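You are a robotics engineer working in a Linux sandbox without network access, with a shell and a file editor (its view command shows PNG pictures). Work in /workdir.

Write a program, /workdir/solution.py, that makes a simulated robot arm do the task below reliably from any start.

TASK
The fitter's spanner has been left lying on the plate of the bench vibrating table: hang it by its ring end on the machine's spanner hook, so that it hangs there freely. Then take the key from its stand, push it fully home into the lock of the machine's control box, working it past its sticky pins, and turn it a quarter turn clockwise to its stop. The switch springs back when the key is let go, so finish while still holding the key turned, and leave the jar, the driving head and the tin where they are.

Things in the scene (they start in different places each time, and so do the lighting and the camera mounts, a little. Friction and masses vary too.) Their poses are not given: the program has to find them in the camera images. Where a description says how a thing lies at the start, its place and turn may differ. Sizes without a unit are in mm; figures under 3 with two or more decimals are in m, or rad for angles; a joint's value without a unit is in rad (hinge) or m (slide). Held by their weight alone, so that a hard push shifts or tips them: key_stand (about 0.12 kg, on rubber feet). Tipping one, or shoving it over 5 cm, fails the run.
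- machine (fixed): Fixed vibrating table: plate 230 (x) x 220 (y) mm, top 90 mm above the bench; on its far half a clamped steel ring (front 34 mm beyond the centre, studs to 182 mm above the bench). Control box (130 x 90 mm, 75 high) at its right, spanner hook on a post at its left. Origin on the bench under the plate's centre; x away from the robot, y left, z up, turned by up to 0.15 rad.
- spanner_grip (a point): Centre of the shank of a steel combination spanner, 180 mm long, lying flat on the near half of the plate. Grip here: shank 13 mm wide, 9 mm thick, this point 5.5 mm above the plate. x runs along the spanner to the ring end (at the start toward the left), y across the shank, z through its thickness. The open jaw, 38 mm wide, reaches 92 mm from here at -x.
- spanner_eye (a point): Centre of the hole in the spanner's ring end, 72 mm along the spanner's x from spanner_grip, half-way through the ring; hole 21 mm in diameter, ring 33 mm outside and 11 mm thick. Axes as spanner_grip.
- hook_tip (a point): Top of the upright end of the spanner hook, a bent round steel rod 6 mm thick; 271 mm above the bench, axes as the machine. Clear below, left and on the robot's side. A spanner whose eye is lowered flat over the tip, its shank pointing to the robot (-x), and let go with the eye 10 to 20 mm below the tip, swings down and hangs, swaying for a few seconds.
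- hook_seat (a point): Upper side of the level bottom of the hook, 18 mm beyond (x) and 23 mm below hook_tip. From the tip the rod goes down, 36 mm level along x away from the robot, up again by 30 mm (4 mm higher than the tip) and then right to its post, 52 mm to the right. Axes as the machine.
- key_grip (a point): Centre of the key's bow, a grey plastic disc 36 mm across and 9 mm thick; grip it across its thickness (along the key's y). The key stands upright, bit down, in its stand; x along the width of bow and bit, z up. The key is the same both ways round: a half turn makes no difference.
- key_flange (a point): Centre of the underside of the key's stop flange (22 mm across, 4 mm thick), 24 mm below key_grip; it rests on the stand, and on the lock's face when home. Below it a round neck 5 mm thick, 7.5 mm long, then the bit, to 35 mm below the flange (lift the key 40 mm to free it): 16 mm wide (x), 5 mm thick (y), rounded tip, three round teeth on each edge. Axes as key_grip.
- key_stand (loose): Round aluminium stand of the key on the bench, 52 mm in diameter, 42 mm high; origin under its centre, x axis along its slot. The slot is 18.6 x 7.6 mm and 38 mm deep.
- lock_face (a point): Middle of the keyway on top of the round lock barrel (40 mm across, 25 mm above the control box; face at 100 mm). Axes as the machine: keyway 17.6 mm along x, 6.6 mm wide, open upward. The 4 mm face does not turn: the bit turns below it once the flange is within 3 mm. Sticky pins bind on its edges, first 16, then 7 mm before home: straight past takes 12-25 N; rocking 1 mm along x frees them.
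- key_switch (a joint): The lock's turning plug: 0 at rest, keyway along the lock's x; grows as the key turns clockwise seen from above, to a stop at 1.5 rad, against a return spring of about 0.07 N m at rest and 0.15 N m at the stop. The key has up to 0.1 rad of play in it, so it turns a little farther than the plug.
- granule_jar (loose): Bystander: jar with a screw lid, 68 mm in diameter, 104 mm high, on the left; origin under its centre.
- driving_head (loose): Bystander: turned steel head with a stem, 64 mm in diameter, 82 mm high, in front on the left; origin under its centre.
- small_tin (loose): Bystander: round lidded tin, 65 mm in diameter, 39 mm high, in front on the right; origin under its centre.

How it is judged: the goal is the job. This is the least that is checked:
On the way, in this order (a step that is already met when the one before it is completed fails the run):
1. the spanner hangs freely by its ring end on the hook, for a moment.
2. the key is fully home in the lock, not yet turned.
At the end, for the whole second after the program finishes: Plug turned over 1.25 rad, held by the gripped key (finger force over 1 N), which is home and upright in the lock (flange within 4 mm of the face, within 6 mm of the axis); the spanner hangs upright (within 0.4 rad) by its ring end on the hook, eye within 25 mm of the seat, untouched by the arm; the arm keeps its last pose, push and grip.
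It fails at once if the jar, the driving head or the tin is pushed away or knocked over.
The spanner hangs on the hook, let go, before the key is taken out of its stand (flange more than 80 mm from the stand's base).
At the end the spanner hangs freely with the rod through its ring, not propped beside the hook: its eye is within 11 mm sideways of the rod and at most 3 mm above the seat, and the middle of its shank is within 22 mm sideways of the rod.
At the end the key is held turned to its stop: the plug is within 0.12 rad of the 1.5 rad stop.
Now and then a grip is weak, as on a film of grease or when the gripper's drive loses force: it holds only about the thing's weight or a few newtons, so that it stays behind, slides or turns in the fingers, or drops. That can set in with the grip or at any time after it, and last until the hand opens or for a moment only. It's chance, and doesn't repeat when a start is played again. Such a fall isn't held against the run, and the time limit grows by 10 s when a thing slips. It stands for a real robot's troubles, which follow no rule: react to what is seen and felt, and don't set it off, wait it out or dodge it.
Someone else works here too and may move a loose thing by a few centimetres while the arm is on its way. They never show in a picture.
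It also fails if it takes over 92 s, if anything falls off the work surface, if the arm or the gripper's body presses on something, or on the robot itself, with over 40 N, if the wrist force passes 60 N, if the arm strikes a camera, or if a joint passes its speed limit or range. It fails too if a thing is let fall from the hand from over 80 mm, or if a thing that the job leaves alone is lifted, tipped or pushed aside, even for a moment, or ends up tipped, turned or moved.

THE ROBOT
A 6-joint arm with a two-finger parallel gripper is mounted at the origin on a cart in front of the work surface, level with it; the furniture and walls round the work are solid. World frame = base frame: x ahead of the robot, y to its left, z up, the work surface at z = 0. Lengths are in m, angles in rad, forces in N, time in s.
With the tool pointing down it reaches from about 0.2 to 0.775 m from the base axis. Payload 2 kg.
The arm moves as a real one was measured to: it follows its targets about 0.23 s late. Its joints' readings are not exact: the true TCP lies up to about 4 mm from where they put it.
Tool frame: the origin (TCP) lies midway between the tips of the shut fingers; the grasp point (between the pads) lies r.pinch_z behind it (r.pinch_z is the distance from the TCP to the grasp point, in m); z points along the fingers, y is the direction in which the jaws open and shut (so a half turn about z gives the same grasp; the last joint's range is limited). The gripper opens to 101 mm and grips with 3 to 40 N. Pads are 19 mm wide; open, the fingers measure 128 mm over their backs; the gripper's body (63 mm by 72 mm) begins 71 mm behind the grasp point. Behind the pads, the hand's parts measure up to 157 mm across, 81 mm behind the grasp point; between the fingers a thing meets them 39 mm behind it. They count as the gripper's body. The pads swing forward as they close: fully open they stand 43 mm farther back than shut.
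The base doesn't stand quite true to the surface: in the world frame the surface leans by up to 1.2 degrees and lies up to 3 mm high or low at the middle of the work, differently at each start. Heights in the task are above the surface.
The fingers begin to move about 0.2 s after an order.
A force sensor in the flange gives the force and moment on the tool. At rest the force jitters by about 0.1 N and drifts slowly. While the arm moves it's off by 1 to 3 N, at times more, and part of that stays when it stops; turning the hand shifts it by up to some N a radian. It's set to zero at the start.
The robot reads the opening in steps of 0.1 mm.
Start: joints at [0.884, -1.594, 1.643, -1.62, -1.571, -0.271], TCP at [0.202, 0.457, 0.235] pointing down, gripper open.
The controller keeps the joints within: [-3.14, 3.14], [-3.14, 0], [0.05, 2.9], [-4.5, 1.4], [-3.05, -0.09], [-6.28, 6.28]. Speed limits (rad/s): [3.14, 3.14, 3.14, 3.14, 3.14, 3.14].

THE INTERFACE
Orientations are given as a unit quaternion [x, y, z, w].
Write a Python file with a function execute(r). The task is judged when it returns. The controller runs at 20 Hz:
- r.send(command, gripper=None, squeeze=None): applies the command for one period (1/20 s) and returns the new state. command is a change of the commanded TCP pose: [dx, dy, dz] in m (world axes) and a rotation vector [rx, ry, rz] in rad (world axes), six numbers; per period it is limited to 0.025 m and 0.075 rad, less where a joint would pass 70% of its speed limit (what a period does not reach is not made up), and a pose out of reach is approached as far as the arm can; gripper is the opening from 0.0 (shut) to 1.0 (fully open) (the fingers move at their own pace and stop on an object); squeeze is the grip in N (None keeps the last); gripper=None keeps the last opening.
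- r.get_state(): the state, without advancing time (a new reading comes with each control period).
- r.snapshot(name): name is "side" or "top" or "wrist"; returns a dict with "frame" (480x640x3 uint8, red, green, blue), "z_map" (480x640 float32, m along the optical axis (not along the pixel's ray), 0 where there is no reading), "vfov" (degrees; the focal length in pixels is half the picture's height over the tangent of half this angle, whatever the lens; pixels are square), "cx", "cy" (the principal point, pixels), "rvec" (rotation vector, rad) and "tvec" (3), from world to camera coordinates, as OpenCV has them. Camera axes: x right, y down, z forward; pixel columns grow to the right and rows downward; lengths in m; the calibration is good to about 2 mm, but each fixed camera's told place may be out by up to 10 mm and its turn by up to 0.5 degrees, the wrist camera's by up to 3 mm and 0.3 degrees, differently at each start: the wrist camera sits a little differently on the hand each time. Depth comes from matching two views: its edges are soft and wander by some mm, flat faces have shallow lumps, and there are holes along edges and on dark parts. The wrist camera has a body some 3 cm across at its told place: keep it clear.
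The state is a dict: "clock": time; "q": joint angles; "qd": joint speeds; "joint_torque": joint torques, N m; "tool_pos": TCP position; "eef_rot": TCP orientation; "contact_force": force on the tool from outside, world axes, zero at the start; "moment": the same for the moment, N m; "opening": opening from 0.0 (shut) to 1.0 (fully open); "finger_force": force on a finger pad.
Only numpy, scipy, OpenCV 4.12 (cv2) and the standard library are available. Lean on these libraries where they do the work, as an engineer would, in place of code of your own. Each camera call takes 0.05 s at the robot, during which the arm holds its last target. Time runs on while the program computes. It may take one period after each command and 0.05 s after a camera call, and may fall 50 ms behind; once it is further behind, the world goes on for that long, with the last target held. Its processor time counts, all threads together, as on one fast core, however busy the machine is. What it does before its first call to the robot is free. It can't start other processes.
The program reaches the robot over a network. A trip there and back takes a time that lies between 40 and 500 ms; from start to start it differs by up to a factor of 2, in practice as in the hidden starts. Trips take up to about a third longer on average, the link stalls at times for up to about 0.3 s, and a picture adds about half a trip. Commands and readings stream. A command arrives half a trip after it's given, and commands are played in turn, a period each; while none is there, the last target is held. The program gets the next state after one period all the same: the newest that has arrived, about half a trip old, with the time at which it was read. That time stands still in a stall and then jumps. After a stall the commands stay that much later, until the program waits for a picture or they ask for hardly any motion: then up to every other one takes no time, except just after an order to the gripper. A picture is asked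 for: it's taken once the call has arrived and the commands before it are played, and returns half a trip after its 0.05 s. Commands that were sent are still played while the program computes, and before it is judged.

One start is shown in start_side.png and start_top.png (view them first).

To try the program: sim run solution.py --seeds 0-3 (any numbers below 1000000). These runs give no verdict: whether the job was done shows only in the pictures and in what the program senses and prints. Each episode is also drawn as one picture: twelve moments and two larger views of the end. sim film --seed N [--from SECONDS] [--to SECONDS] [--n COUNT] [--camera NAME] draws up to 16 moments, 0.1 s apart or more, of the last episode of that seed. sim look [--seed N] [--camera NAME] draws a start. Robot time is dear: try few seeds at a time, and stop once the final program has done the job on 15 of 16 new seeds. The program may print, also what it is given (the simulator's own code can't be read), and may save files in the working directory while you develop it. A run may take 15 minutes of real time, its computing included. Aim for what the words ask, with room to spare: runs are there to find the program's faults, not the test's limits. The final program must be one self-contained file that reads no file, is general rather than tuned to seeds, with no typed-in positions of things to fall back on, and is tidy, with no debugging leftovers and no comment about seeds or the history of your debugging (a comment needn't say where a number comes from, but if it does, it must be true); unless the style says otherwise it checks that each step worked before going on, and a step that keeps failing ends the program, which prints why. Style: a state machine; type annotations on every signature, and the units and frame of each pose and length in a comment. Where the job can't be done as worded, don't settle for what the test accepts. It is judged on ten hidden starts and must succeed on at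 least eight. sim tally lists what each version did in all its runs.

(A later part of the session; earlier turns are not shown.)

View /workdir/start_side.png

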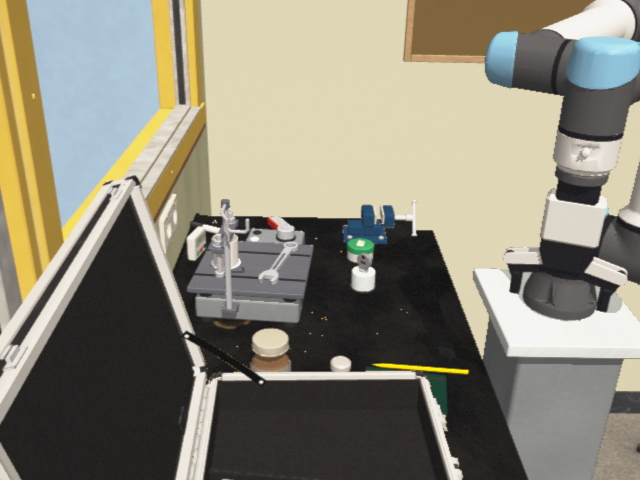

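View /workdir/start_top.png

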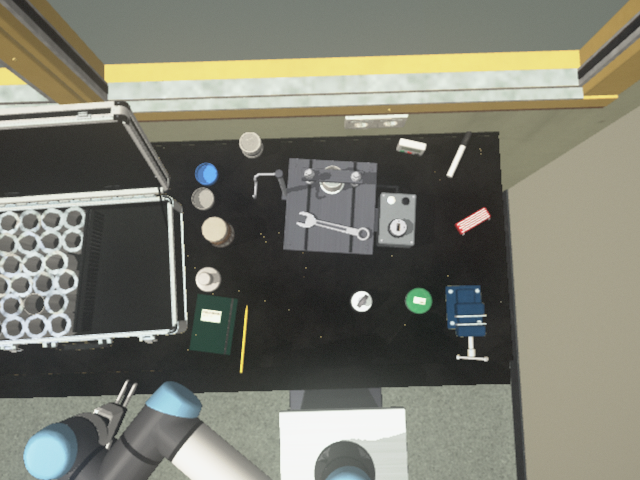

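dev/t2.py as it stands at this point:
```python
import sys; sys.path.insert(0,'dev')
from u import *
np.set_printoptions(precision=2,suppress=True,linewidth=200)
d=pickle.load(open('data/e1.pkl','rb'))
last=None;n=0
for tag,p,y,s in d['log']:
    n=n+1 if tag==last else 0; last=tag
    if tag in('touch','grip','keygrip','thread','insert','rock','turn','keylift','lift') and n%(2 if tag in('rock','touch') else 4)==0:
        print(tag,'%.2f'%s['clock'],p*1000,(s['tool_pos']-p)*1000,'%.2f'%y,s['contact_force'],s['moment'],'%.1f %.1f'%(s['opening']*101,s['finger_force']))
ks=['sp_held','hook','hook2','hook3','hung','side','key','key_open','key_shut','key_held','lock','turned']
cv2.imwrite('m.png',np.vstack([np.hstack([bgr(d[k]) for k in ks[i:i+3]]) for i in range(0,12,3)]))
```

```bash
cd /workdir; cat > solution.py <<'E'
"""Hang the spanner on the machine's hook, then push the key home in the lock and hold it turned.

Units: m, rad, N, N m and s throughout; `3 * MM` is 3 mm in m.
Frames:
  world    the robot's base: x ahead, y left, z up.
  machine  on the bench under the plate's centre: x away from the robot, y left, z up.
  tool     at the TCP: z along the fingers, y along the jaws' travel, the wrist camera on +x.
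  spanner  at the centre of the shank: x toward the ring, z through its thickness.
  key      at the centre of the bow: x along its width, y through its thickness, the bit on -z.
  hook     at the top of the hook's tip, axes as the machine.
  lock     at the middle of the keyway on the lock's face, axes as the machine.
A pose is in the world frame unless its comment names another.
"""

from collections import Counter, deque
from collections.abc import Callable, Iterator, Sequence
from enum import Enum, auto
from functools import partial
from typing import Any, Protocol

import cv2
import numpy as np
from scipy import ndimage, optimize
from scipy.spatial.transform import Rotation

Array = np.ndarray
Triple = tuple[float, float, float]
Shape = Callable[[Array], Array]  # points (m, the thing's frame) -> signed distances to it (m)

MM = 1e-3
PERIOD = 0.05  # s, of the controller

# Sizes of the things, m.
PLATE_SIZE = (0.230, 0.220)  # along machine x and y
PLATE_TOP = 0.090  # above the bench
HOOK_TOP = 0.271  # above the bench
LOCK_TOP = 0.100  # above the bench
STAND_TOP = 0.042  # above the bench
KEYWAY_SIZE = (0.0176, 0.0066)  # along lock x and y
SHANK_WIDTH = 0.013
SHANK_THICKNESS = 0.009
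SHANK_LIFT = 0.0055  # of the spanner's origin above what it lies on
EYE_AHEAD = 0.072  # along spanner x
RING_RADIUS = 0.0165  # outside
BOW_RADIUS = 0.018
BOW_THICKNESS = 0.009
FLANGE_BELOW = 0.024  # from the bow's centre to the flange's underside, along key -z
TIP_BELOW = 0.059  # from the bow's centre to the bit's tip, along key -z

# The gripper, m, tool frame.
FULL_OPENING = 0.101
PAD_WIDTH = 0.019
LINK_LENGTH = 0.055  # with LINK_ANGLE (rad, when shut): the arc on which the pads swing 43 mm back
LINK_ANGLE = 0.0585
NARROW_OPENING = 0.030  # to pass over the shank or the bow's thickness
WIDE_OPENING = 0.050  # to pass over the bow's width, and to let the spanner swing out
SQUEEZE = 40.0  # N
FIRM_GRIP = 15.0  # N on a pad; less is a weak grip

# Motion.
FAST, CAREFUL = 0.40, 0.08  # m/s, peak
SPIN = 1.2  # rad/s, peak
BUMP_FORCE = 25.0  # N, change of force that stops a move through free space
HIGH_CRUISE = 0.33  # m, TCP height above the bench that clears the hook and its post
LOW_CRUISE = 0.18  # m, TCP height above the bench at which a held key clears plate and lock
MAX_SETBACKS = 4  # per step


# ---------------------------------------------------------------------------------- geometry

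class Pose:
    """A frame within a parent frame: its origin (m) and its axes (columns of a rotation)."""

    def __init__(self, pos: Array, axes: Array) -> None:
        self.pos = np.asarray(pos, float)
        self.axes = axes

    def __matmul__(self, child: "Pose") -> "Pose":
        return Pose(self.apply(child.pos), self.axes @ child.axes)

    def inverse(self) -> "Pose":
        return Pose(-self.axes.T @ self.pos, self.axes.T)

    def apply(self, points: Array) -> Array:
        """Points (m) of this frame, expressed in the parent frame."""
        return points @ self.axes.T + self.pos

    def shifted(self, offset: Array) -> "Pose":
        """This pose moved by an offset (m, parent frame)."""
        return Pose(self.pos + offset, self.axes)

    def angles(self) -> Array:
        """Yaw, pitch and roll, rad."""
        return Rotation.from_matrix(self.axes).as_euler("ZYX")

    def gap(self, other: "Pose") -> tuple[float, float]:
        """Distance (m) and angle (rad) to another pose in the same parent frame."""
        turn = Rotation.from_matrix(self.axes.T @ other.axes)
        return float(np.linalg.norm(other.pos - self.pos)), float(turn.magnitude())


def pose(x: float = 0.0, y: float = 0.0, z: float = 0.0,
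         yaw: float = 0.0, pitch: float = 0.0, roll: float = 0.0) -> Pose:
    """A pose from a position (m) and angles (rad) in its parent frame."""
    return Pose(np.array([x, y, z]), Rotation.from_euler("ZYX", [yaw, pitch, roll]).as_matrix())


WORLD = pose()
DOWN = pose(roll=np.pi)  # the tool pointing along -z of a frame, its camera on that frame's +x


def pad_setback(opening: float) -> float:
    """How far (m, along tool -z) the fingertips stand behind the TCP at an opening (m)."""
    angle = np.arcsin(np.sin(LINK_ANGLE) + opening / 2 / LINK_LENGTH)
    return float(LINK_LENGTH * (np.cos(LINK_ANGLE) - np.cos(angle)))


def extruded(outline: Array, depth: Array) -> Array:
    """Signed distance (m) to a prism, from those to its outline and to its pair of faces."""
    outside = np.hypot(np.maximum(outline, 0), np.maximum(depth, 0))
    return outside + np.minimum(np.maximum(outline, depth), 0)


def spanner_outline(x: Array, y: Array) -> Array:
    """Signed distance (m) to the outline of the spanner, from points (m) in its x-y plane."""
    ring = np.abs(np.hypot(x - EYE_AHEAD, y) - 0.0135) - 0.003
    shank = extruded(np.abs(x) - 0.059, np.abs(y) - SHANK_WIDTH / 2)
    mouth = np.maximum(x + 0.073, np.abs(y) - 0.009)
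    jaw = np.maximum(np.hypot(x + 0.074, y) - 0.019, -mouth)
    return np.minimum.reduce([ring, shank, jaw])


def spanner_top(points: Array) -> Array:
    """How far (m) points of the spanner's top face stray from its middle; centres a fit."""
    return np.maximum(spanner_outline(points[:, 0], points[:, 1]) + 2 * MM, 0)


def bow_shape(points: Array) -> Array:
    """Signed distance (m) to the bow, from points (m) in the key frame."""
    x, y, z = points.T
    return extruded(np.hypot(x, z) - BOW_RADIUS, np.abs(y) - BOW_THICKNESS / 2)


def key_shape(points: Array) -> Array:
    """Signed distance (m) to the whole key, from points (m) in the key frame."""
    x, y, z = points.T
    flange = extruded(np.hypot(x, y) - 0.011, np.abs(z + 0.022) - 0.002)
    neck = extruded(np.hypot(x, y) - 0.0025, np.abs(z + 0.025) - 0.007)
    blade = np.maximum(np.hypot(x, np.minimum(z + TIP_BELOW - 0.008, 0)) - 0.008, z + 0.0315)
    bit = extruded(blade, np.abs(y) - 0.0025)
    return np.minimum.reduce([bow_shape(points), flange, neck, bit])


def key_outline(x: Array, y: Array) -> Array:
    """Signed distance (m) to the outline of a lying key, from points (m), x toward its bit."""
    return key_shape(np.column_stack([y.ravel(), 0 * x.ravel(), -x.ravel()])).reshape(x.shape)


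def hook_shape(points: Array) -> Array:
    """Signed distance (m) to the U of the hook, from points (m) in the hook frame."""
    x, y, z = points.T
    upright = np.hypot(np.abs(x - 0.018) - 0.018, z - np.clip(z, -0.026, -0.003))
    level = np.hypot(x - np.clip(x, 0, 0.036), z + 0.026)
    return np.hypot(np.minimum(upright, level), y) - 0.003


# ---------------------------------------------------------------------------------- perception

class View:
    """One picture, with its depth as points."""

    def __init__(self, shot: dict[str, Any]) -> None:
        self.colour = shot["frame"]
        self.focal = len(self.colour) / 2 / np.tan(np.radians(shot["vfov"]) / 2)  # pixels
        self.centre = np.array([shot["cx"], shot["cy"]])  # pixels
        self.camera = Pose(shot["tvec"], Rotation.from_rotvec(shot["rvec"]).as_matrix()).inverse()
        rows, cols = np.nonzero(shot["z_map"])
        rays = np.stack([cols - shot["cx"], rows - shot["cy"], np.full(len(rows), self.focal)])
        self.cloud = (rays * shot["z_map"][rows, cols] / self.focal).astype(np.float32)  # m, camera

    def points(self, frame: Pose, low: Triple, high: Triple) -> Array:
        """The points (m, in `frame`) within a box whose corners (m) are given in that frame."""
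        camera = frame.inverse() @ self.camera
        cloud = camera.axes.astype(np.float32) @ self.cloud + camera.pos.astype(np.float32)[:, None]
        inside = (cloud > np.float32(low)[:, None]) & (cloud < np.float32(high)[:, None])
        return cloud[:, inside.all(axis=0)].T.astype(float)

    def colours_at(self, frame: Pose, points: Array) -> Array:
        """The picture's colours at a grid of points (m, in `frame`)."""
        seen = (self.camera.inverse() @ frame).apply(points)
        pixels = (seen[..., :2] / seen[..., 2:] * self.focal + self.centre).astype(np.float32)
        return cv2.remap(self.colour.astype(np.float32), pixels, None, cv2.INTER_LINEAR)


class HeightMap:
    """The highest point (m) in each square cell of a box in `frame`, holes filled from nearby."""

    def __init__(self, view: View, frame: Pose, low: Triple, high: Triple, cell: float) -> None:
        points = view.points(frame, low, high)
        self.corner, self.cell = np.array(low[:2]), cell  # m, in `frame`
        z = np.full(np.add(self.index(np.array(high[:2])), 1), low[2], np.float32)
        np.maximum.at(z, self.index(points[:, :2]), points[:, 2].astype(np.float32))
        self.seen = z > np.float32(low[2])
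        nearest = ndimage.distance_transform_edt(~self.seen, return_distances=False,
                                                 return_indices=True)
        self.z = z[tuple(nearest)]

    def index(self, places: Array) -> tuple[Array, ...]:
        """The cells of places (x, y in m, the map's frame)."""
        return tuple(np.rint((places - self.corner) / self.cell).astype(int).T)

    def offsets(self, reach: float) -> Array:
        """The x and y offsets (m) of the cells within `reach` (m) of a cell."""
        cells = int(reach / self.cell)
        return np.mgrid[-cells:cells + 1, -cells:cells + 1] * self.cell

    def peak(self, score: Array) -> tuple[Array, float]:
        """The place (x, y in m, the map's frame) and value of the highest score."""
        best = np.unravel_index(np.argmax(score), score.shape)
        return self.corner + np.array(best) * self.cell, float(score[best])


def share(mask: Array, inside: Array, outside: Array | None = None) -> Array:
    """For each cell, the share of a footprint that the mask fills, less that of a second one."""
    kernel = inside / inside.sum() - (0 if outside is None else outside / outside.sum())
    return cv2.filter2D(mask.astype(np.float32), -1, kernel, borderType=cv2.BORDER_CONSTANT)


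def fit_plane(points: Array) -> Pose:
    """The frame whose x-y plane fits most of some roughly level points (m), in their frame."""
    design = np.column_stack([points[:, :2], np.ones(len(points))])
    error = np.abs(points[:, 2] - np.median(points[:, 2]))
    for _ in range(4):
        keep = error <= 3 * np.median(error)
        plane = np.linalg.lstsq(design[keep], points[keep, 2], rcond=None)[0]
        error = np.abs(design @ plane - points[:, 2])
    return pose(z=plane[2], pitch=-np.arctan(plane[0]), roll=np.arctan(plane[1]))


def fit_shape(points: Array, shape: Shape, free: Sequence[str]) -> tuple[Pose, float]:
    """Fit a shape to points (m) given in a guess of its frame, varying the named terms of `pose`.

    Returns the shape's pose in that guess, and the share of the points that lie on it.
    """
    if len(points) < 30:
        return pose(), 0.0
    points = points[::len(points) // 1000 + 1]

    def residuals(values: Array) -> Array:
        return shape(pose(**dict(zip(free, values))).inverse().apply(points))

    scale = [MM if name in "xyz" else 0.03 for name in free]
    fit = optimize.least_squares(residuals, np.zeros(len(free)), loss="cauchy", f_scale=MM,
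                                 x_scale=scale, max_nfev=30, xtol=1e-3, gtol=None)
    return pose(**dict(zip(free, fit.x))), float(np.mean(np.abs(fit.fun) < 1.5 * MM))


def find_plate(view: View) -> Array | None:
    """The rough centre of the plate (x, y in m, world) in the overhead picture."""
    heights = HeightMap(view, WORLD, (0.25, -0.5, -0.04), (0.95, 0.5, 0.3), 5 * MM)
    x, y = heights.offsets(0.15)
    plate = (np.abs(x) < PLATE_SIZE[0] / 2) & (np.abs(y) < PLATE_SIZE[1] / 2)
    raised = heights.z - np.percentile(heights.z[heights.seen], 30)
    centre, score = heights.peak(share((raised > PLATE_TOP - 0.012) & (raised < 0.19), plate, ~plate))
    return centre if score > 0.5 else None


def find_machine(view: View, near: Array) -> Pose | None:
    """The machine frame, from a wrist view of the whole plate around `near` (x, y in m, world)."""
    frame = pose(*near, PLATE_TOP)
    top = view.points(frame, (-0.09, -0.09, -0.015), (0.09, 0.09, 0.015))
    if len(top) < 1000:
        return None
    frame = frame @ fit_plane(top[::4])
    heights = HeightMap(view, frame, (-0.18, -0.18, -0.11), (0.18, 0.18, 0.015), 1.5 * MM)
    level = ndimage.binary_closing(heights.seen & (heights.z > -4 * MM), iterations=2)
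    labels, _ = ndimage.label(ndimage.binary_opening(level, np.ones((9, 9))))
    cells = np.argwhere(labels == 1 + np.argmax(np.bincount(labels.ravel())[1:]))
    centre, size, degrees = cv2.minAreaRect(np.float32(heights.corner + cells * heights.cell))
    if not np.allclose(sorted(size), sorted(PLATE_SIZE), atol=0.012):
        return None
    return frame @ pose(*centre, -PLATE_TOP, np.radians((degrees + 45) % 90 - 45))


def camera_error(view: View, tool: Pose) -> Array | None:
    """The shift (m, tool frame) that puts the fully open pads, as seen, where they really are."""
    half = FULL_OPENING / 2
    x, y, _ = view.points(tool, (-0.015, -half - 0.015, -0.070), (0.016, half + 0.015, -0.052)).T
    front = x[(np.abs(np.abs(y) - half - 0.006) < 0.003) & (x > 0.004)]
    inner = y[(np.abs(np.abs(y) - half) < 0.005) & (np.abs(x) < 0.004)]
    if min(len(front), np.sum(inner > 0), np.sum(inner < 0)) < 30:
        return None
    middle = (np.median(inner[inner > 0]) + np.median(inner[inner < 0])) / 2
    return np.array([PAD_WIDTH / 2 - np.median(front), -middle, 0.0])


def find_hook(view: View, machine: Pose) -> Pose | None:
    """The hook frame, from a wrist view of the machine's left side."""
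    heights = HeightMap(view, machine, (-0.15, 0.12, -0.02), (0.15, 0.30, HOOK_TOP + 0.02), 2 * MM)
    x, y = heights.offsets(0.04)
    rod = (x >= 0) & (x < 0.036) & (np.abs(y) < 0.003)
    around = (x > -0.015) & (x < 0.03) & (np.abs(y) < 0.015) & ((x < -0.005) | (np.abs(y) > 0.007))
    tip, score = heights.peak(share(heights.z > HOOK_TOP - 0.032, rod, around))
    return refine_hook(view, machine @ pose(*tip, HOOK_TOP)) if score > 0.5 else None


def refine_hook(view: View, guess: Pose) -> Pose | None:
    """The hook frame, from a guess within some mm."""
    rod = view.points(guess, (-0.012, -0.010, -0.028), (0.042, 0.010, 0.003))
    offset, quality = fit_shape(rod, hook_shape, ("x", "y", "z"))
    return guess @ offset if quality > 0.5 else None


def spanner_hangs(view: View, hook: Pose) -> bool:
    """Whether the ring is seen from above astride the level part of the hook."""
    side = view.points(hook, (0.002, -0.018, -0.030), (0.040, 0.018, -0.008))[:, 1]
    pixel = view.camera.gap(hook)[0] / view.focal  # m
    return min(np.sum(side > 0.007), np.sum(side < -0.007)) * pixel ** 2 > 15 * MM ** 2


def find_lock(view: View, machine: Pose) -> Pose | None:
    """The lock frame: the barrel's face is found in depth, the keyway's edges in colour."""
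    heights = HeightMap(view, machine, (-0.15, -0.26, 0.0), (0.12, -0.11, LOCK_TOP + 0.008), MM)
    radius = np.hypot(*heights.offsets(0.028))
    face, beside = (radius > 0.011) & (radius < 0.020), (radius > 0.020) & (radius < 0.027)
    centre, score = heights.peak(share(heights.z > LOCK_TOP - 6 * MM, face, beside))
    if score < 0.5:
        return None
    lock = machine @ pose(*centre, LOCK_TOP)
    top = view.points(lock, (-0.014, -0.014, -0.006), (0.014, 0.014, 0.006))
    lock = lock @ pose(z=np.median(top[np.abs(top[:, 1]) > 0.006, 2]))

    cell = 0.1 * MM
    x, y = np.mgrid[-140:141, -80:81] * cell
    blue = view.colours_at(lock, np.dstack([x, y, 0 * x]))[..., 2]  # darkest on the brass plug
    slopes = np.gradient(ndimage.gaussian_filter(np.log(blue + 30), 2))
    edges = np.zeros_like(x)
    for axis in (0, 1):
        half, length = round(KEYWAY_SIZE[axis] / 2 / cell), round(0.8 * KEYWAY_SIZE[1 - axis] / cell)
        along_edge = ndimage.uniform_filter1d(slopes[axis], length, axis=1 - axis)
        edges += np.roll(along_edge, -half, axis) - np.roll(along_edge, half, axis)
    edges[(np.abs(x) > 3 * MM) | (np.abs(y) > 3 * MM)] = -np.inf
    best = np.unravel_index(np.argmax(edges), edges.shape)
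    return lock @ pose(x[best], y[best])


def find_lying(view: View, machine: Pose, outline: Callable[[Array, Array], Array],
               reach: float) -> Pose | None:
    """A flat thing on the bench or the machine, as a level frame on what it lies on.

    The frame is that of its outline, which stays within `reach` (m) of its origin.
    """
    heights = HeightMap(view, machine, (-0.42, -0.36, -0.02), (0.18, 0.36, 0.125), 3 * MM)
    ground = cv2.morphologyEx(cv2.medianBlur(heights.z, 3), cv2.MORPH_OPEN, np.ones((15, 15)))
    raised = (heights.z - ground > 4.5 * MM) & (heights.z - ground < 0.028)
    x, y = heights.offsets(reach + 0.01)
    matches = []
    for yaw in np.linspace(-np.pi, np.pi, round(reach / MM), endpoint=False):
        distance = outline(x * np.cos(yaw) + y * np.sin(yaw), y * np.cos(yaw) - x * np.sin(yaw))
        halo = (distance > 3 * MM) & (distance < 9 * MM)
        centre, score = heights.peak(share(raised, distance < 0, halo))
        matches.append((score, *centre, yaw))
    score, x, y, yaw = max(matches)
    return machine @ pose(x, y, ground[heights.index(np.array([x, y]))], yaw) if score > 0.6 else None


def refine_spanner(view: View, guess: Pose, start: float) -> Pose | None:
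    """The spanner frame, from a guess and the part of its top beyond `start` (m, spanner x)."""
    shank = view.points(guess, (start, -0.014, 0.0), (0.05, 0.014, 0.014))
    if len(shank) < 50:
        return None
    plane = fit_plane(shank)
    top = guess @ pose(z=plane.pos[2], pitch=plane.angles()[1])
    face = view.points(top, (start, -0.028, -3 * MM), (0.115, 0.028, 4 * MM))
    if len(face) < 100:
        return None
    slide = pose(np.percentile(face[:, 0], 98) + 2 * MM - EYE_AHEAD - RING_RADIUS)
    offset, quality = fit_shape(slide.inverse().apply(face), spanner_top, ("x", "y", "yaw"))
    return top @ slide @ offset @ pose(z=-SHANK_THICKNESS / 2) if quality > 0.7 else None


def find_spanner(view: View, machine: Pose) -> Pose | None:
    """The frame of the lying spanner."""
    rough = find_lying(view, machine, spanner_outline, 0.092)
    return rough and refine_spanner(view, rough @ pose(z=SHANK_LIFT), -0.05)


def find_held_spanner(view: View, tool: Pose) -> Pose | None:
    """The frame of the spanner in the fingers, unless it has swung out of sight."""
    pivot = tool @ pose(z=-0.010) @ DOWN  # about where the shank's top leaves the pads
    x, _, z = view.points(pivot, (0.018, -0.004, -0.04), (0.045, 0.004, 0.04)).T
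    if len(x) < 50:
        return None
    guess = pivot @ pose(pitch=-np.median(np.arctan2(z, x))) @ pose(z=-0.006)
    return refine_spanner(view, guess, 0.018)


def find_upright_key(view: View, guess: Pose) -> Pose | None:
    """The frame of an upright key, from a guess of its bow's centre, which also picks its +x."""
    top = view.points(guess, (-0.022, -0.022, 0.007), (0.022, 0.022, BOW_RADIUS + 0.005))
    if len(top) < 30:
        return None
    along = np.linalg.eigh(np.cov(top[:, :2].T))[1][:, 1]
    along = along * np.copysign(1, along[0])
    start = pose(*np.median(top[:, :2], axis=0), 0.0, np.arctan2(along[1], along[0]))
    offset, quality = fit_shape(start.inverse().apply(top), bow_shape, ("x", "y", "z", "yaw"))
    return guess @ start @ offset if quality > 0.7 else None


def find_key_in_stand(view: View, machine: Pose) -> Pose | None:
    """The frame of the key, if it is in its stand."""
    heights = HeightMap(view, machine, (-0.42, -0.36, -0.02), (0.18, 0.36, 0.11), 2 * MM)
    radius = np.hypot(*heights.offsets(0.036))
    bow = STAND_TOP + FLANGE_BELOW  # m, height of its centre above the bench
    centre, score = heights.peak(np.minimum.reduce([
        share(np.abs(heights.z - STAND_TOP) < 6 * MM, (radius > 0.012) & (radius < 0.024)),
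        share(heights.z < STAND_TOP / 2, (radius > 0.029) & (radius < 0.035)),
        share(np.abs(heights.z - bow - BOW_RADIUS) < 8 * MM, radius < 0.004)]))
    return find_upright_key(view, machine @ pose(*centre, bow)) if score > 0.4 else None


def find_key_in_lock(view: View, lock: Pose) -> Pose | None:
    """The frame of the key, if it stands in the keyway, leaning as far as its bow is off centre."""
    above = view.points(lock, (-0.012, -0.008, 0.03), (0.012, 0.008, TIP_BELOW + BOW_RADIUS))
    if len(above) < 30:
        return None
    key = find_upright_key(view, lock @ pose(z=np.percentile(above[:, 2], 90) - BOW_RADIUS))
    if key is None:
        return None
    x, _, z = lock.inverse().apply(key.pos)
    return lock @ pose(x, 0.0, z, pitch=np.arctan2(x, z + 0.01) if z > FLANGE_BELOW + 3 * MM else 0.0)


def refine_key(view: View, guess: Pose) -> Pose | None:
    """The frame of a key whose face (+y) is toward the camera, from a guess within some mm."""
    for margin in (0.012, 0.004):  # m
        points = view.points(guess, (-0.016, -0.002, -0.07), (0.016, 0.02, 0.025))
        offset, quality = fit_shape(points[key_shape(points) < margin], key_shape,
                                    ("x", "y", "z", "yaw", "pitch", "roll"))
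        guess = guess @ offset
    return guess if quality > 0.6 else None


def find_lying_key(view: View, machine: Pose) -> Pose | None:
    """The frame of a key that lies on its flange, its +y up."""
    rough = find_lying(view, machine, key_outline, TIP_BELOW)
    return rough and refine_key(view, rough @ pose(z=0.011) @ LYING_KEY)


def find_held_key(view: View, tool: Pose, expected: Pose) -> Pose | None:
    """The pose (tool frame) of a key held across its thickness; `expected` is its last one."""
    frame = pose() @ DOWN  # in the tool frame: at the TCP, z toward the wrist
    rim = view.points(tool @ frame, (-0.02, -0.0025, -0.012), (0.03, 0.0025, 0.05))
    if len(rim) < 30:
        return None
    top = np.percentile(rim[:, 2], 95)
    crown = rim[rim[:, 2] > top - 0.003]
    start = pose(np.median(crown[:, 0]), 0.0, top - BOW_RADIUS)
    rim = start.inverse().apply(rim)
    offset, quality = fit_shape(rim[rim[:, 2] > 0], bow_shape, ("x", "z"))
    if quality < 0.6:
        return None
    key = Pose((frame @ start @ offset).pos, expected.axes)
    x, _, z = view.points(tool @ key, (-0.03, -0.0025, -0.050), (0.03, 0.0025, -0.034)).T
    if len(x) >= 10:  # the near edge of the bit shows how far the key has swung
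        swing = np.median(np.arctan2(x, -z) - np.arcsin(0.007 / np.hypot(x, z)))
        key = key @ pose(pitch=-swing if abs(swing) > 0.06 else 0.0)
    return key


def obstruction(view: View, tool: Pose, opening: float, camera: Array, up: Array) -> int:
    """How many seen points the hand would meet on its way down to a tool pose.

    The opening is in m, `camera` is its place (m, tool frame), `up` a unit vector (world).
    """
    half = opening / 2
    boxes = [((0, 0, -0.066), (0.016, half + 0.034, 0.028)),  # links; centre and half size, m
             ((0, 0, -0.215), (0.045, 0.045, 0.132)),  # body and wrist
             (camera, (0.027, 0.027, 0.027))]
    boxes += [((0, side * (half + 0.007), -0.028), (0.010, 0.007, 0.012)) for side in (-1, 1)]
    points = view.points(tool, (-0.25, -0.1, -0.5), (0.25, 0.1, -0.016))[::2]
    count = 0
    for lift in (0.0, 0.05, 0.1, 0.15):  # m
        for centre, size in boxes:
            inside = np.abs(points - (tool.axes.T @ up * lift + centre)) < size
            count = max(count, int(inside.all(axis=1).sum()))
    return count


# ---------------------------------------------------------------------------------- the arm

class Robot(Protocol):
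    def send(self, command: Sequence[float], gripper: float | None = None,
             squeeze: float | None = None) -> dict[str, Any]: ...

    def get_state(self) -> dict[str, Any]: ...

    def snapshot(self, name: str) -> dict[str, Any]: ...


class Step(Enum):
    SURVEY = auto()
    FIND_SPANNER = auto()
    GRIP_SPANNER = auto()
    LIFT_SPANNER = auto()
    LAY_SPANNER_DOWN = auto()
    THREAD_RING = auto()
    RELEASE_SPANNER = auto()
    FIND_KEY = auto()
    GRIP_KEY = auto()
    PICK_UP_FALLEN_KEY = auto()
    CARRY_KEY = auto()
    ENTER_KEYWAY = auto()
    REGRIP_KEY = auto()
    PUSH_HOME = auto()
    TURN_KEY = auto()
    DONE = auto()


class Setback(Exception):
    """A step's check failed; work resumes at the given step, or else at the same one."""

    def __init__(self, reason: str, resume: Step | None = None) -> None:
        super().__init__(reason)
        self.resume = resume


class Arm:
    """Motion, gripping and sensing on top of the robot's stream of pose changes."""

    def __init__(self, robot: Robot) -> None:
        self.robot = robot
        self.states = deque([robot.get_state()], maxlen=4)
        self.target = self.tool  # the commanded tool pose
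        self.yaw = self.target.angles()[0]  # rad, world; of the target, counted past a half turn
        self.camera_shift = np.zeros(3)  # m, tool frame; from the camera's told to its true place
        self.zero = np.zeros(6)  # N and N m, world axes; the sensor's reading without contact

    @property
    def tool(self) -> Pose:
        state = self.states[-1]
        return Pose(state["tool_pos"], Rotation.from_quat(state["eef_rot"]).as_matrix())

    @property
    def opening(self) -> float:
        """Between the pads, m."""
        return self.states[-1]["opening"] * FULL_OPENING

    @property
    def load(self) -> Array:
        """Force (N) and moment (N m) on the tool since the last tare, world axes."""
        return np.r_[self.states[-1]["contact_force"], self.states[-1]["moment"]] - self.zero

    @property
    def stalled(self) -> bool:
        """Whether the link has brought no new reading for two periods."""
        return len(self.states) > 2 and self.states[-1]["clock"] == self.states[-3]["clock"]

    def holds(self, width: float) -> bool:
        """Whether the fingers have stopped on something of this width (m)."""
        return abs(self.opening - width) < 2.5 * MM

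    def grips(self, width: float) -> bool:
        """Whether they also squeeze it firmly."""
        return self.holds(width) and self.states[-1]["finger_force"] > FIRM_GRIP

    def tare(self) -> None:
        self.zero = np.mean([np.r_[s["contact_force"], s["moment"]] for s in self.states], axis=0)

    def step(self, target: Pose, opening: float | None = None) -> None:
        """Command a tool pose, and perhaps an opening (m), for one period."""
        turn = Rotation.from_matrix(target.axes @ self.target.axes.T).as_rotvec()
        gripper = None if opening is None else opening / FULL_OPENING
        self.states.append(self.robot.send([*(target.pos - self.target.pos), *turn], gripper, SQUEEZE))
        self.yaw += (target.angles()[0] - self.yaw + np.pi) % (2 * np.pi) - np.pi
        self.target = target

    def wait(self, duration: float) -> None:
        """Hold the target for a time (s), not counting stalls of the link."""
        periods = round(duration / PERIOD)
        while periods > 0:
            self.step(self.target)
            periods -= not self.stalled

    def path(self, goal: Pose, speed: float, spin: float) -> Iterator[Pose]:
        """One tool pose a period on a smooth straight line, at a peak speed (m/s) and spin (rad/s)."""
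        start = np.r_[self.target.pos, self.yaw, (self.target @ DOWN).angles()[1:]]
        change = np.r_[goal.pos, (goal @ DOWN).angles()] - start
        shortest = (change[3] + np.pi) % (2 * np.pi) - np.pi
        if abs(self.yaw + shortest) < 4.0:  # else the long way round, to spare the last joint's range
            change[3] = shortest
        duration = 1.5 * max(np.linalg.norm(change[:3]) / speed, np.linalg.norm(change[3:]) / spin)
        duration = max(duration, np.sqrt(np.linalg.norm(change[:3]) / 0.25))  # at most 1.5 m/s^2
        for t in np.linspace(0, 1, int(duration / PERIOD) + 2)[1:]:
            yield pose(*(start + change * t * t * (3 - 2 * t))) @ DOWN

    def move(self, goal: Pose, speed: float = FAST) -> None:
        """Command a path through free space, without waiting for the arm to catch up."""
        before = self.load[:3]
        for target in self.path(goal, speed, SPIN):
            self.step(target)
            if np.linalg.norm(self.load[:3] - before) > BUMP_FORCE:
                for back in self.path(self.tool.shifted(np.array([0, 0, 5 * MM])), FAST, SPIN):
                    self.step(back)
                self.wait(0.5)
                raise Setback("the hand bumped into something")

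    def go(self, goal: Pose, speed: float = FAST) -> None:
        """Move to a tool pose and wait until the arm stands there."""
        for _ in range(2):
            self.move(goal, speed)
            for _ in range(30):
                self.wait(PERIOD)
                distance, angle = self.tool.gap(goal)
                if distance < 0.3 * MM and angle < 0.002:
                    return
            self.target = self.tool  # the controller cut the path short
        raise Setback("the arm did not reach its pose")

    def creep(self, offset: Array, speed: float, limit: float) -> bool:
        """Move by an offset (m, world) at a speed (m/s) until a force (N) resists; tell if one did."""
        start, length = self.target, np.linalg.norm(offset)
        self.tare()
        shares = np.linspace(0, 1, int(length / speed / PERIOD) + 2)[1:]
        for part in np.r_[shares, np.ones(7)]:  # the arm needs the extra periods to catch up
            self.step(start.shifted(offset * part))
            while self.stalled:
                self.step(self.target)
            if -self.load[:3] @ offset / length > limit:
                return True
        return False

    def set_opening(self, opening: float) -> None:
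        """Order an opening (m) without waiting for the fingers."""
        self.step(self.target, opening)

    def release(self, opening: float) -> None:
        """Open the fingers to a width (m) and wait for them."""
        self.set_opening(opening)
        for _ in range(30):
            self.wait(PERIOD)
            if self.opening > opening - 2 * MM:
                return

    def close(self) -> None:
        """Shut the fingers and wait until they stand still."""
        before = self.opening
        self.set_opening(0.0)
        for _ in range(30):
            self.wait(PERIOD)
            change = abs(self.states[-1]["opening"] - self.states[0]["opening"]) * FULL_OPENING
            if self.opening < before - 3 * MM and change < 0.25 * MM:
                return

    def look(self) -> View:
        """A wrist picture, with the camera's place corrected."""
        view = View(self.robot.snapshot("wrist"))
        self.states.append(self.robot.get_state())
        view.camera = view.camera.shifted(self.tool.axes @ self.camera_shift)
        return view


# ---------------------------------------------------------------------------------- the job

# Where the TCP goes to look for things (x, y in m, machine frame), best first.
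OVER_PLATE, OVER_FRONT = (-0.03, 0.04), (-0.17, 0.02)
SPANNER_LOOKOUTS = (OVER_PLATE, (-0.10, 0.17), OVER_FRONT)
KEY_LOOKOUTS = (OVER_FRONT, OVER_PLATE, (-0.10, -0.15))
CLEAR_SPOT = pose(-0.055, 0.0, PLATE_TOP)  # machine frame: on the plate's free near half

LYING_KEY = Pose(np.zeros(3), np.array([[0, 0, -1], [-1, 0, 0], [0, 1, 0]]))  # in its outline's frame
KEY_GRIP = pose(z=-0.0185) @ DOWN  # tool in the key frame: fingertips just above the flange
TIP_OFFSETS = (0.0, 0.9, -0.9, 1.8, -1.8, 2.7, -2.7)  # mm along lock y, tried in turn
ROCK_AMPLITUDE, ROCK_PERIOD = 1.6 * MM, 0.8  # m along lock x, s; the arm follows about two thirds


class Job:
    """The state machine: each step acts, checks the result and names the next step."""

    machine: Pose
    hook: Pose
    lock: Pose
    camera: Array  # m, tool frame: the wrist camera's place
    thing: Pose  # the spanner or key to be gripped next
    grip: Pose  # the tool in that thing's frame
    held: Pose  # the held thing in the tool frame

    def __init__(self, robot: Robot) -> None:
        self.arm = Arm(robot)
        self.height_calibrated = False
        self.by_rim = False  # whether the key is held across its width instead of its thickness

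    def run(self) -> None:
        step, setbacks = Step.SURVEY, Counter()
        while step is not Step.DONE:
            try:
                step = getattr(self, step.name.lower())()
            except Setback as setback:
                setbacks[step] += 1
                print(f"{self.arm.states[-1]['clock']:.1f} s, {step.name}: {setback}")
                if setbacks[step] >= MAX_SETBACKS:
                    print(f"Giving up: {step.name} keeps failing.")
                    return
                step = setback.resume or step
        print("Done: the spanner hangs on the hook and the key is held at its stop.")

    # Helpers.

    @property
    def up(self) -> Array:
        """The bench's normal, world frame."""
        return self.machine.axes[:, 2]

    def at_least(self, tool: Pose, height: float) -> Pose:
        """A tool pose, raised if it is less than a height (m) above the bench."""
        return tool.shifted(self.up * max(height - (tool.pos - self.machine.pos) @ self.up, 0))

    def travel(self, goal: Pose) -> None:
        """Go up, across and down to a tool pose, high enough to clear the hook if it is near."""
        way = np.linspace(self.arm.target.pos, goal.pos, 20) - self.hook.pos
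        cruise = HIGH_CRUISE if np.hypot(way[:, 0], way[:, 1]).min() < 0.12 else LOW_CRUISE + 0.03
        self.arm.move(self.at_least(self.arm.target, cruise))
        self.arm.move(self.at_least(goal, cruise))
        self.arm.go(goal)

    def views_from(self, lookouts: Sequence[tuple[float, float]]) -> Iterator[View]:
        """Wrist pictures from each lookout (x, y in m, machine frame) in turn, the hand empty."""
        if self.arm.opening < NARROW_OPENING - 2 * MM:
            self.arm.release(NARROW_OPENING)
        for x, y in lookouts:
            self.travel(self.machine @ pose(x, y, HIGH_CRUISE) @ DOWN)
            yield self.arm.look()

    def choose_grip(self, view: View, thing: Pose, grips: Sequence[Pose], opening: float) -> None:
        """Aim for a thing with the first grip (thing's frame) that leaves room at an opening (m)."""
        counts = []
        for grip in grips:
            counts.append(obstruction(view, thing @ grip, opening, self.camera, self.up))
            if counts[-1] < 10:
                break
        if min(counts) > 40:
            raise Setback("there is no room for the hand around it")
        self.thing, self.grip = thing, grips[int(np.argmin(counts))]

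    def close_on(self, width: float, retry: Step) -> None:
        """Grip the thing aimed for, which is this wide (m) between the pads."""
        self.arm.close()
        if not self.arm.grips(width):
            reason = "the grip is weak" if self.arm.holds(width) else "the fingers missed"
            self.arm.release(width + 0.017)
            self.arm.move(self.arm.target.shifted(self.up * 0.045), CAREFUL)
            raise Setback(reason, retry)
        self.held = self.arm.tool.inverse() @ self.thing

    def carrying(self, thing: Pose) -> Pose:
        """The tool pose that brings the held thing to a pose."""
        return thing @ self.held.inverse()

    # The machine.

    def survey(self) -> Step:
        """Find the plate from overhead, then the machine and its hook from the wrist."""
        near = find_plate(View(self.arm.robot.snapshot("top")))
        if near is None:
            raise Setback("the plate is not in the overhead picture")
        self.arm.go(pose(*(near + OVER_PLATE), HIGH_CRUISE) @ DOWN)
        self.arm.camera_shift = np.zeros(3)
        shift = camera_error(self.arm.look(), self.arm.tool)
        if shift is None:
            raise Setback("the wrist camera does not show the pads")
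        self.arm.camera_shift = shift
        view = self.arm.look()
        self.camera = self.arm.tool.inverse().apply(view.camera.pos)
        machine = find_machine(view, near)
        hook = machine and find_hook(view, machine)
        lock = machine and find_lock(view, machine)
        if not (hook and lock):
            raise Setback("the machine, its hook or its lock is not in the wrist picture")
        self.machine, self.hook, self.lock = machine, hook, lock
        return Step.FIND_SPANNER

    # The spanner.

    def find_spanner(self) -> Step:
        """Find the spanner and a grip that keeps the ring in view and the camera off the post."""
        for view in self.views_from(SPANNER_LOOKOUTS):
            if spanner_hangs(view, self.hook):
                return Step.FIND_KEY
            if spanner := find_spanner(view, self.machine):
                grips = [pose(x, z=PAD_WIDTH / 2 * abs(np.sin(lean)) - SHANK_LIFT, pitch=lean) @ DOWN
                         for x in (0.0, -0.012, 0.012) for lean in (0.0, -0.15, -0.3, 0.15, 0.3)]
                self.choose_grip(view, spanner, grips, NARROW_OPENING)
                return Step.GRIP_SPANNER
        raise Setback("the spanner is nowhere to be seen")

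    def grip_spanner(self) -> Step:
        self.arm.set_opening(NARROW_OPENING)
        self.travel((self.thing @ self.grip).shifted(self.up * 0.025))
        spanner = refine_spanner(self.arm.look(), self.thing, -0.03)
        if spanner is None or spanner.gap(self.thing)[0] > 0.012:
            raise Setback("the spanner has been moved", Step.FIND_SPANNER)
        self.thing = spanner
        if not self.height_calibrated:
            self.calibrate_height()
        self.arm.go(self.thing @ self.grip, CAREFUL)
        self.close_on(SHANK_WIDTH, Step.GRIP_SPANNER)
        return Step.LIFT_SPANNER

    def calibrate_height(self) -> None:
        """Touch down beside the shank, to learn how much too high or low the camera sees."""
        expected = (self.thing @ self.grip).shifted(-self.up * pad_setback(NARROW_OPENING))
        self.arm.go(expected.shifted(self.up * 5 * MM), CAREFUL)
        touched = self.arm.creep(-self.up * 10 * MM, 5 * MM, 2.5)
        error = (self.arm.tool.pos - expected.pos) @ self.up  # m
        if not touched or abs(error) > 4.5 * MM:
            self.arm.move(expected.shifted(self.up * 0.03))
            raise Setback("the fingertips did not meet the plate where it was seen", Step.FIND_SPANNER)
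        self.arm.camera_shift[2] -= error
        self.thing, self.machine, self.hook, self.lock = (
            seen.shifted(self.up * error) for seen in (self.thing, self.machine, self.hook, self.lock))
        self.height_calibrated = True

    def check_spanner(self, view: View, swing_limit: float) -> None:
        """Measure the spanner in the hand, where it may have swung by up to a limit (rad)."""
        if not self.arm.holds(SHANK_WIDTH):
            raise Setback("the spanner is not in the hand", Step.FIND_SPANNER)
        spanner = find_held_spanner(view, self.arm.tool)
        held = spanner and self.arm.tool.inverse() @ spanner
        if held is None or held.gap(self.grip.inverse())[1] > swing_limit:
            raise Setback("the spanner has turned in the fingers", Step.LAY_SPANNER_DOWN)
        self.held = held

    def lift_spanner(self) -> Step:
        self.arm.go(self.arm.target.shifted(self.up * 0.03))
        self.check_spanner(self.arm.look(), 0.15)
        if not self.arm.grips(SHANK_WIDTH):
            raise Setback("the grip has weakened", Step.LAY_SPANNER_DOWN)
        return Step.THREAD_RING

    def lay_spanner_down(self) -> Step:
        """Set the spanner down to grip it afresh: where it lay if still above that, else on the plate."""
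        goal = self.thing @ self.grip
        if self.arm.target.gap(goal)[0] > 0.05:
            goal = self.machine @ CLEAR_SPOT @ pose(yaw=-np.pi / 2) @ DOWN
            self.travel(goal.shifted(self.up * 0.1))
        if self.arm.opening > 3 * MM:
            self.arm.creep(goal.pos + self.up * 5 * MM - self.arm.target.pos, 0.04, 15.0)
        self.arm.release(NARROW_OPENING)
        return Step.FIND_SPANNER

    def eye_at(self, x: float, y: float, z: float) -> Pose:
        """The tool pose that holds the spanner level, its eye at a place (m, hook frame)."""
        return self.carrying(self.hook @ pose(x - EYE_AHEAD, y, z))

    def thread_ring(self) -> Step:
        """Measure ring and hook side by side in one picture, then lower the ring over the tip."""
        if self.arm.target.gap(self.eye_at(0, 0, 0))[0] > 0.06:
            bench_side = self.hook.inverse().apply(self.arm.target.pos)[1] > -0.1
            self.arm.move(self.at_least(self.arm.target, HIGH_CRUISE if bench_side else 0.21))
            self.arm.move(self.eye_at(-0.045, -0.03, 0.035))
        self.arm.go(self.eye_at(0.0, -0.03, 0.035))
        view = self.arm.look()
        self.check_spanner(view, 0.6)
        hook = refine_hook(view, self.hook)
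        if hook is None:
            raise Setback("the hook is not where it was seen")
        self.hook = hook

        self.arm.go(self.eye_at(0.0, 0.0, 0.012))
        blocked = self.arm.creep(-self.up * 0.026, 0.03, 5.0)
        try:
            self.check_spanner(self.arm.look(), 0.8)
            x, y, z = (self.hook.inverse() @ self.arm.tool @ self.held @ pose(EYE_AHEAD)).pos
            if blocked or np.hypot(x, y) > 7 * MM or not -0.021 < z < -0.008:
                raise Setback("the ring did not go over the tip")
        except Setback:
            self.arm.move(self.arm.target.shifted(self.up * 0.05), CAREFUL)
            raise
        return Step.RELEASE_SPANNER

    def release_spanner(self) -> Step:
        self.arm.release(WIDE_OPENING)
        self.arm.go(self.at_least(self.arm.target, HOOK_TOP + 0.035))
        if not any(spanner_hangs(self.arm.look(), self.hook) for _ in range(3)):
            raise Setback("the spanner does not hang on the hook", Step.FIND_SPANNER)
        return Step.FIND_KEY

    # The key.

    def find_key(self) -> Step:
        """Find the key in its stand or, after a slip, in the lock or lying somewhere."""
        for view in self.views_from(KEY_LOOKOUTS):
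            if key := find_key_in_stand(view, self.machine):
                self.choose_grip(view, key, [KEY_GRIP, pose(yaw=np.pi) @ KEY_GRIP], NARROW_OPENING)
                return Step.GRIP_KEY
            if find_key_in_lock(view, self.lock):
                return Step.REGRIP_KEY
            if key := find_lying_key(view, self.machine):
                tips = pose(0.006, 0.0, pad_setback(2 * BOW_RADIUS) + 0.004)  # tool frame
                grips = [LYING_KEY.inverse() @ pose(pitch=lean) @ DOWN @ tips
                         for lean in (-np.pi / 4, 0.0)]
                self.choose_grip(view, key, grips, WIDE_OPENING)
                return Step.PICK_UP_FALLEN_KEY
        raise Setback("the key is nowhere to be seen")

    def grip_key(self) -> Step:
        self.arm.set_opening(NARROW_OPENING)
        self.travel((self.thing @ self.grip).shifted(self.up * 0.046))
        key = find_upright_key(self.arm.look(), self.thing)
        if key is None or key.gap(self.thing)[0] > 0.008:
            raise Setback("the key's stand has been moved", Step.FIND_KEY)
        self.thing, self.by_rim = key, False
        self.arm.move((key @ self.grip).shifted(self.up * 0.04))
        self.arm.go(key @ self.grip, CAREFUL)
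        self.close_on(BOW_THICKNESS, Step.GRIP_KEY)
        self.held = Pose(self.held.pos, KEY_GRIP.axes)  # the key is the same both ways round
        self.arm.move(self.arm.target.shifted(self.up * 0.045), CAREFUL)
        return Step.CARRY_KEY

    def pick_up_fallen_key(self) -> Step:
        """Grip a lying key by its rim, the hand leaning so that it can then be stood in the lock.

        Where there is no room to lean, the key is first moved onto the plate.
        """
        self.arm.set_opening(WIDE_OPENING)
        self.travel((self.thing @ self.grip).shifted(self.up * 0.03))
        key = refine_key(self.arm.look(), self.thing)
        if key is None:
            raise Setback("the key is not where it was seen", Step.FIND_KEY)
        self.thing, self.by_rim = key, True
        self.arm.move((key @ self.grip).shifted(self.up * 0.015))
        self.arm.go(key @ self.grip, CAREFUL / 2)
        self.close_on(2 * BOW_RADIUS, Step.FIND_KEY)
        if abs(self.grip.axes[2, 2]) > 0.5:
            return Step.CARRY_KEY
        self.travel(self.carrying(self.machine @ CLEAR_SPOT @ pose(-0.02, z=0.016) @ LYING_KEY))
        self.arm.release(WIDE_OPENING)
        return Step.FIND_KEY

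    @property
    def key_width(self) -> float:
        """Between the pads, m."""
        return 2 * BOW_RADIUS if self.by_rim else BOW_THICKNESS

    def key_at(self, height: float, x: float = 0.0, y: float = 0.0, turn: float = 0.0) -> Pose:
        """The tool pose that puts the flange at x, y, height (m, lock frame), turned clockwise (rad)."""
        return self.carrying(self.lock @ pose(x, y, height + FLANGE_BELOW, -turn))

    def flange_height(self) -> float:
        """Of the held key above the lock's face, m."""
        return (self.lock.inverse() @ self.arm.tool @ self.held).pos[2] - FLANGE_BELOW

    def check_key(self, view: View) -> None:
        """Measure the key in the hand."""
        tool, held = self.arm.tool, None
        if self.arm.holds(self.key_width) and self.by_rim:
            key = refine_key(view, tool @ self.held)
            held = key and tool.inverse() @ key
        elif self.arm.holds(self.key_width):
            held = find_held_key(view, tool, self.held)
        if held is None:
            still_held = self.arm.opening > 3 * MM
            raise Setback("the key is not seen in the hand", None if still_held else Step.FIND_KEY)
        self.held = held

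    def carry_key(self) -> Step:
        """Bring the key beside the lock, and measure both in one picture."""
        self.arm.move(self.at_least(self.arm.target, LOW_CRUISE))
        if self.arm.opening < 3 * MM:
            raise Setback("the key stayed behind", Step.FIND_KEY)
        beside = self.key_at(0.06, x=0.0 if self.by_rim else -0.027)
        self.arm.move(self.at_least(beside, LOW_CRUISE))
        self.arm.go(beside)
        view = self.arm.look()
        self.check_key(view)
        lock = find_lock(view, self.machine)
        if lock is None:
            raise Setback("the lock is not in the wrist picture")
        self.lock = lock
        return Step.ENTER_KEYWAY

    def enter_keyway(self) -> Step:
        """Lower the bit into the keyway; if it meets the face, try a little to either side."""
        bit = TIP_BELOW - FLANGE_BELOW  # m
        for offset in np.array(TIP_OFFSETS) * MM:
            self.arm.go(self.key_at(bit + 2 * MM, y=offset), CAREFUL)
            blocked = self.arm.creep(-self.up * 0.012, 8 * MM, 4.0)
            depth = bit - self.flange_height()  # m
            if blocked:
                self.arm.go(self.key_at(bit + 4 * MM, y=offset), CAREFUL)
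            self.check_key_or_lift()
            if not blocked and bit - self.flange_height() > depth - 3 * MM:
                self.lock = self.lock @ pose(y=offset)
                break
        else:
            raise Setback("the bit does not enter the keyway", Step.CARRY_KEY)
        if self.by_rim or self.held.gap(KEY_GRIP.inverse())[0] > 5 * MM:
            self.arm.creep(self.key_at(0.016).pos - self.arm.target.pos, 0.012, 4.0)
            return Step.REGRIP_KEY
        return Step.PUSH_HOME

    def check_key_or_lift(self) -> None:
        """Measure the key in the hand; if that fails, start again from above the lock."""
        try:
            self.check_key(self.arm.look())
        except Setback as setback:
            raise Setback(str(setback), setback.resume or Step.CARRY_KEY) from setback

    def regrip_key(self) -> Step:
        """Let go of the key where it stands in the lock, and grip it afresh from above."""
        self.arm.release(WIDE_OPENING if self.by_rim else NARROW_OPENING)
        above = self.lock @ pose(z=TIP_BELOW + BOW_RADIUS + 0.005) @ DOWN
        if self.arm.target.gap(above)[0] < 0.1:
            self.arm.move(self.at_least(self.arm.target, LOCK_TOP + 0.085))
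            self.arm.set_opening(NARROW_OPENING)
            self.arm.go(above)
        else:
            self.travel(above)
        key = find_key_in_lock(self.arm.look(), self.lock)
        if key is None:
            raise Setback("the key does not stand in the lock", Step.FIND_KEY)
        self.thing, self.by_rim = key, False
        self.arm.go(key @ KEY_GRIP, CAREFUL)
        self.arm.tare()
        self.close_on(BOW_THICKNESS, Step.REGRIP_KEY)
        return Step.PUSH_HOME

    def push_home(self) -> Step:
        """Push the key down while rocking it along the keyway, the slower the more it resists."""
        height = (self.lock.inverse() @ self.arm.target @ self.held).pos[2] - FLANGE_BELOW  # m
        floor = -1.3 * MM  # m; the arm yields this much when the flange is pressed on the face
        for period in range(round(12.0 / PERIOD)):
            if not self.arm.stalled:
                resistance = self.arm.load[:3] @ self.up  # N
                height -= 7 * MM * PERIOD * min(1 - resistance / 26.0, 1.0)
            rock = ROCK_AMPLITUDE * np.clip(height / (3 * MM), 0, 1)
            self.arm.step(self.key_at(height, x=rock * np.sin(2 * np.pi * period * PERIOD / ROCK_PERIOD)))
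            if height < floor:
                break
        self.arm.wait(0.4)
        before = self.held
        try:
            self.check_key(self.arm.look())
        except Setback as setback:
            raise Setback(str(setback), Step.REGRIP_KEY) from setback
        if self.held.gap(before)[0] > 4 * MM or not self.arm.grips(BOW_THICKNESS):
            raise Setback("the key has slipped in the fingers", Step.REGRIP_KEY)
        if self.flange_height() > 1.2 * MM:
            raise Setback("the key is not home", Step.PUSH_HOME if height < floor else Step.REGRIP_KEY)
        return Step.TURN_KEY

    def turn_key(self) -> Step:
        """Turn about the key's axis, slowly at the end, until the moment tells of the stop."""
        axis = Pose((self.arm.target @ self.held).pos, self.lock.axes)
        start = axis.inverse() @ self.arm.target  # the tool in the frame `axis`
        self.arm.tare()

        def turned(angle: float) -> Pose:
            return axis @ pose(yaw=-angle) @ start

        angle, spring, stop = 0.0, 0.0, None  # rad commanded, N m, rad
        while stop is None and angle < 1.95 and self.arm.holds(BOW_THICKNESS):
            if not self.arm.stalled:
                angle += PERIOD * np.clip(min(0.1 + 4 * angle, 3 * (1.58 - angle)), 0.07, 0.8)
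            self.arm.step(turned(angle))
            reached = self.arm.tool.gap(turned(0.0))[1]  # rad
            moment = self.arm.load[3:] @ self.up  # N m
            if reached < 1.4:
                spring += 0.3 * (moment - spring)
            if moment > (spring + 0.12 if reached > 1.4 else 0.45):
                stop = reached
        if stop is not None and stop > 1.4:
            self.arm.move(turned(stop + 0.01))
            self.arm.wait(0.7)
            if self.arm.grips(BOW_THICKNESS) and self.arm.load[3:] @ self.up > spring + 0.05:
                return Step.DONE
        self.arm.move(turned(0.0))
        self.arm.wait(0.4)
        raise Setback("the key was not held at its stop", Step.REGRIP_KEY)


def execute(r: Robot) -> None:
    Job(r).run()
E
cat > dev/wrap.py <<'E'
import pickle, numpy as np, time
NS={'__name__':'sol'}
exec(compile(open('/workdir/solution.py').read(),'solution.py','exec'),NS)
np.set_printoptions(precision=2,suppress=True,linewidth=200)
class Proxy:
    def __init__(s,r): s.r=r; s.log=[]; s.shots=[]; s.tag=''; s.job=None; s.hook=None
    def send(s,c,gripper=None,squeeze=None):
        if s.hook: c,gripper,squeeze=s.hook(s,c,gripper,squeeze)
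        st=s.r.send(c,gripper=gripper,squeeze=squeeze); s.log.append((s.tag,s.job.arm.target.pos,st)); return st
    def get_state(s): return s.r.get_state()
    def snapshot(s,n):
        w=s.r.snapshot(n); j=s.job
        d=dict(w,s=s.r.get_state(),tag=s.tag,name=n,shift=j.arm.camera_shift.copy())
        for k in ('machine','hook','lock','thing','held'):
            if hasattr(j,k): d[k]=(getattr(j,k).pos,getattr(j,k).axes)
        s.shots.append(d); return w
def run(r,hook=None):
    p=Proxy(r); p.hook=hook; job=NS['Job'](p); p.job=job; line=[]
    for st in NS['Step']:
        n=st.name.lower()
        if hasattr(job,n):
            def w(f=getattr(job,n),n=n):
                p.tag=n; line.append('%s@%.0f'%(n,r.get_state()['clock'])); return f()
            setattr(job,n,w)
    try: job.run()
    finally:
        print(' '.join(line)); print('shift',job.arm.camera_shift*1000)
        name='%05d'%(int(p.shots[0]['cx']*1000)%100000); print('log',name)
        pickle.dump(dict(log=p.log,shots=p.shots),open('/workdir/data/r%s.pkl'%name,'wb'))
def execute(r): run(r)
E
cat > dev/t4.py <<'E'
import sys,time,pickle; sys.path.insert(0,'.')
import solution as S
from solution import *
np.set_printoptions(precision=4,suppress=True)
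fs=S.fit_shape
def f2(p,s,f):
    t=time.time(); o,q=fs(p,s,f); print('   fit',s.__name__,len(p),o.pos*1000,o.angles(),'q %.2f t %.3f'%(q,time.time()-t)); return o,q
S.fit_shape=f2
d=pickle.load(open('data/e1.pkl','rb'))
def tool(w): return Pose(w['s']['tool_pos'],Rotation.from_quat(w['s']['eef_rot']).as_matrix())
sh=camera_error(View(d['over']),tool(d['over'])); print(sh,d['shift'])
def V(k):
    v=View(d[k]); v.camera=v.camera.shifted(tool(d[k]).axes@sh); return v
def P(n,p): print(n,p and (p.pos,p.angles()))
m=find_machine(V('over'),np.array([.665,-.005])); P('m',m)
h=find_hook(V('over'),m); P('hook',h); P('hook2',refine_hook(V('hook'),h)); P('lock',find_lock(V('over'),m)); lk=find_lock(V('lock'),m); P('lock',lk)
t=time.time(); sp=find_spanner(V('over'),m); P('sp',sp); print(time.time()-t); P('sp2',refine_spanner(V('sp'),sp,-.03))
t=time.time(); print(obstruction(V('over'),sp@pose(z=-.0055)@DOWN,.03,np.array([.08,.018,-.173]),m.axes[:,2]),time.time()-t)
for k in ('sp_held','hook','hook2','hook3'): P(k,tool(d[k]).inverse()@find_held_spanner(V(k),tool(d[k]))@DOWN)
print([(k,spanner_hangs(V(k),h)) for k in ('over','hook','hung')])
for k in ('over','key','hung','key_held'): P(k,find_key_in_stand(V(k),m))
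P('lying',find_lying_key(V('over'),m)); P('inlock',find_key_in_lock(V('over'),lk))
for k in ('key_shut','key_held','lock','lock2','home','turned'): P(k,find_held_key(V(k),tool(d[k]),DOWN)@DOWN)
E
python3 dev/t4.py
```

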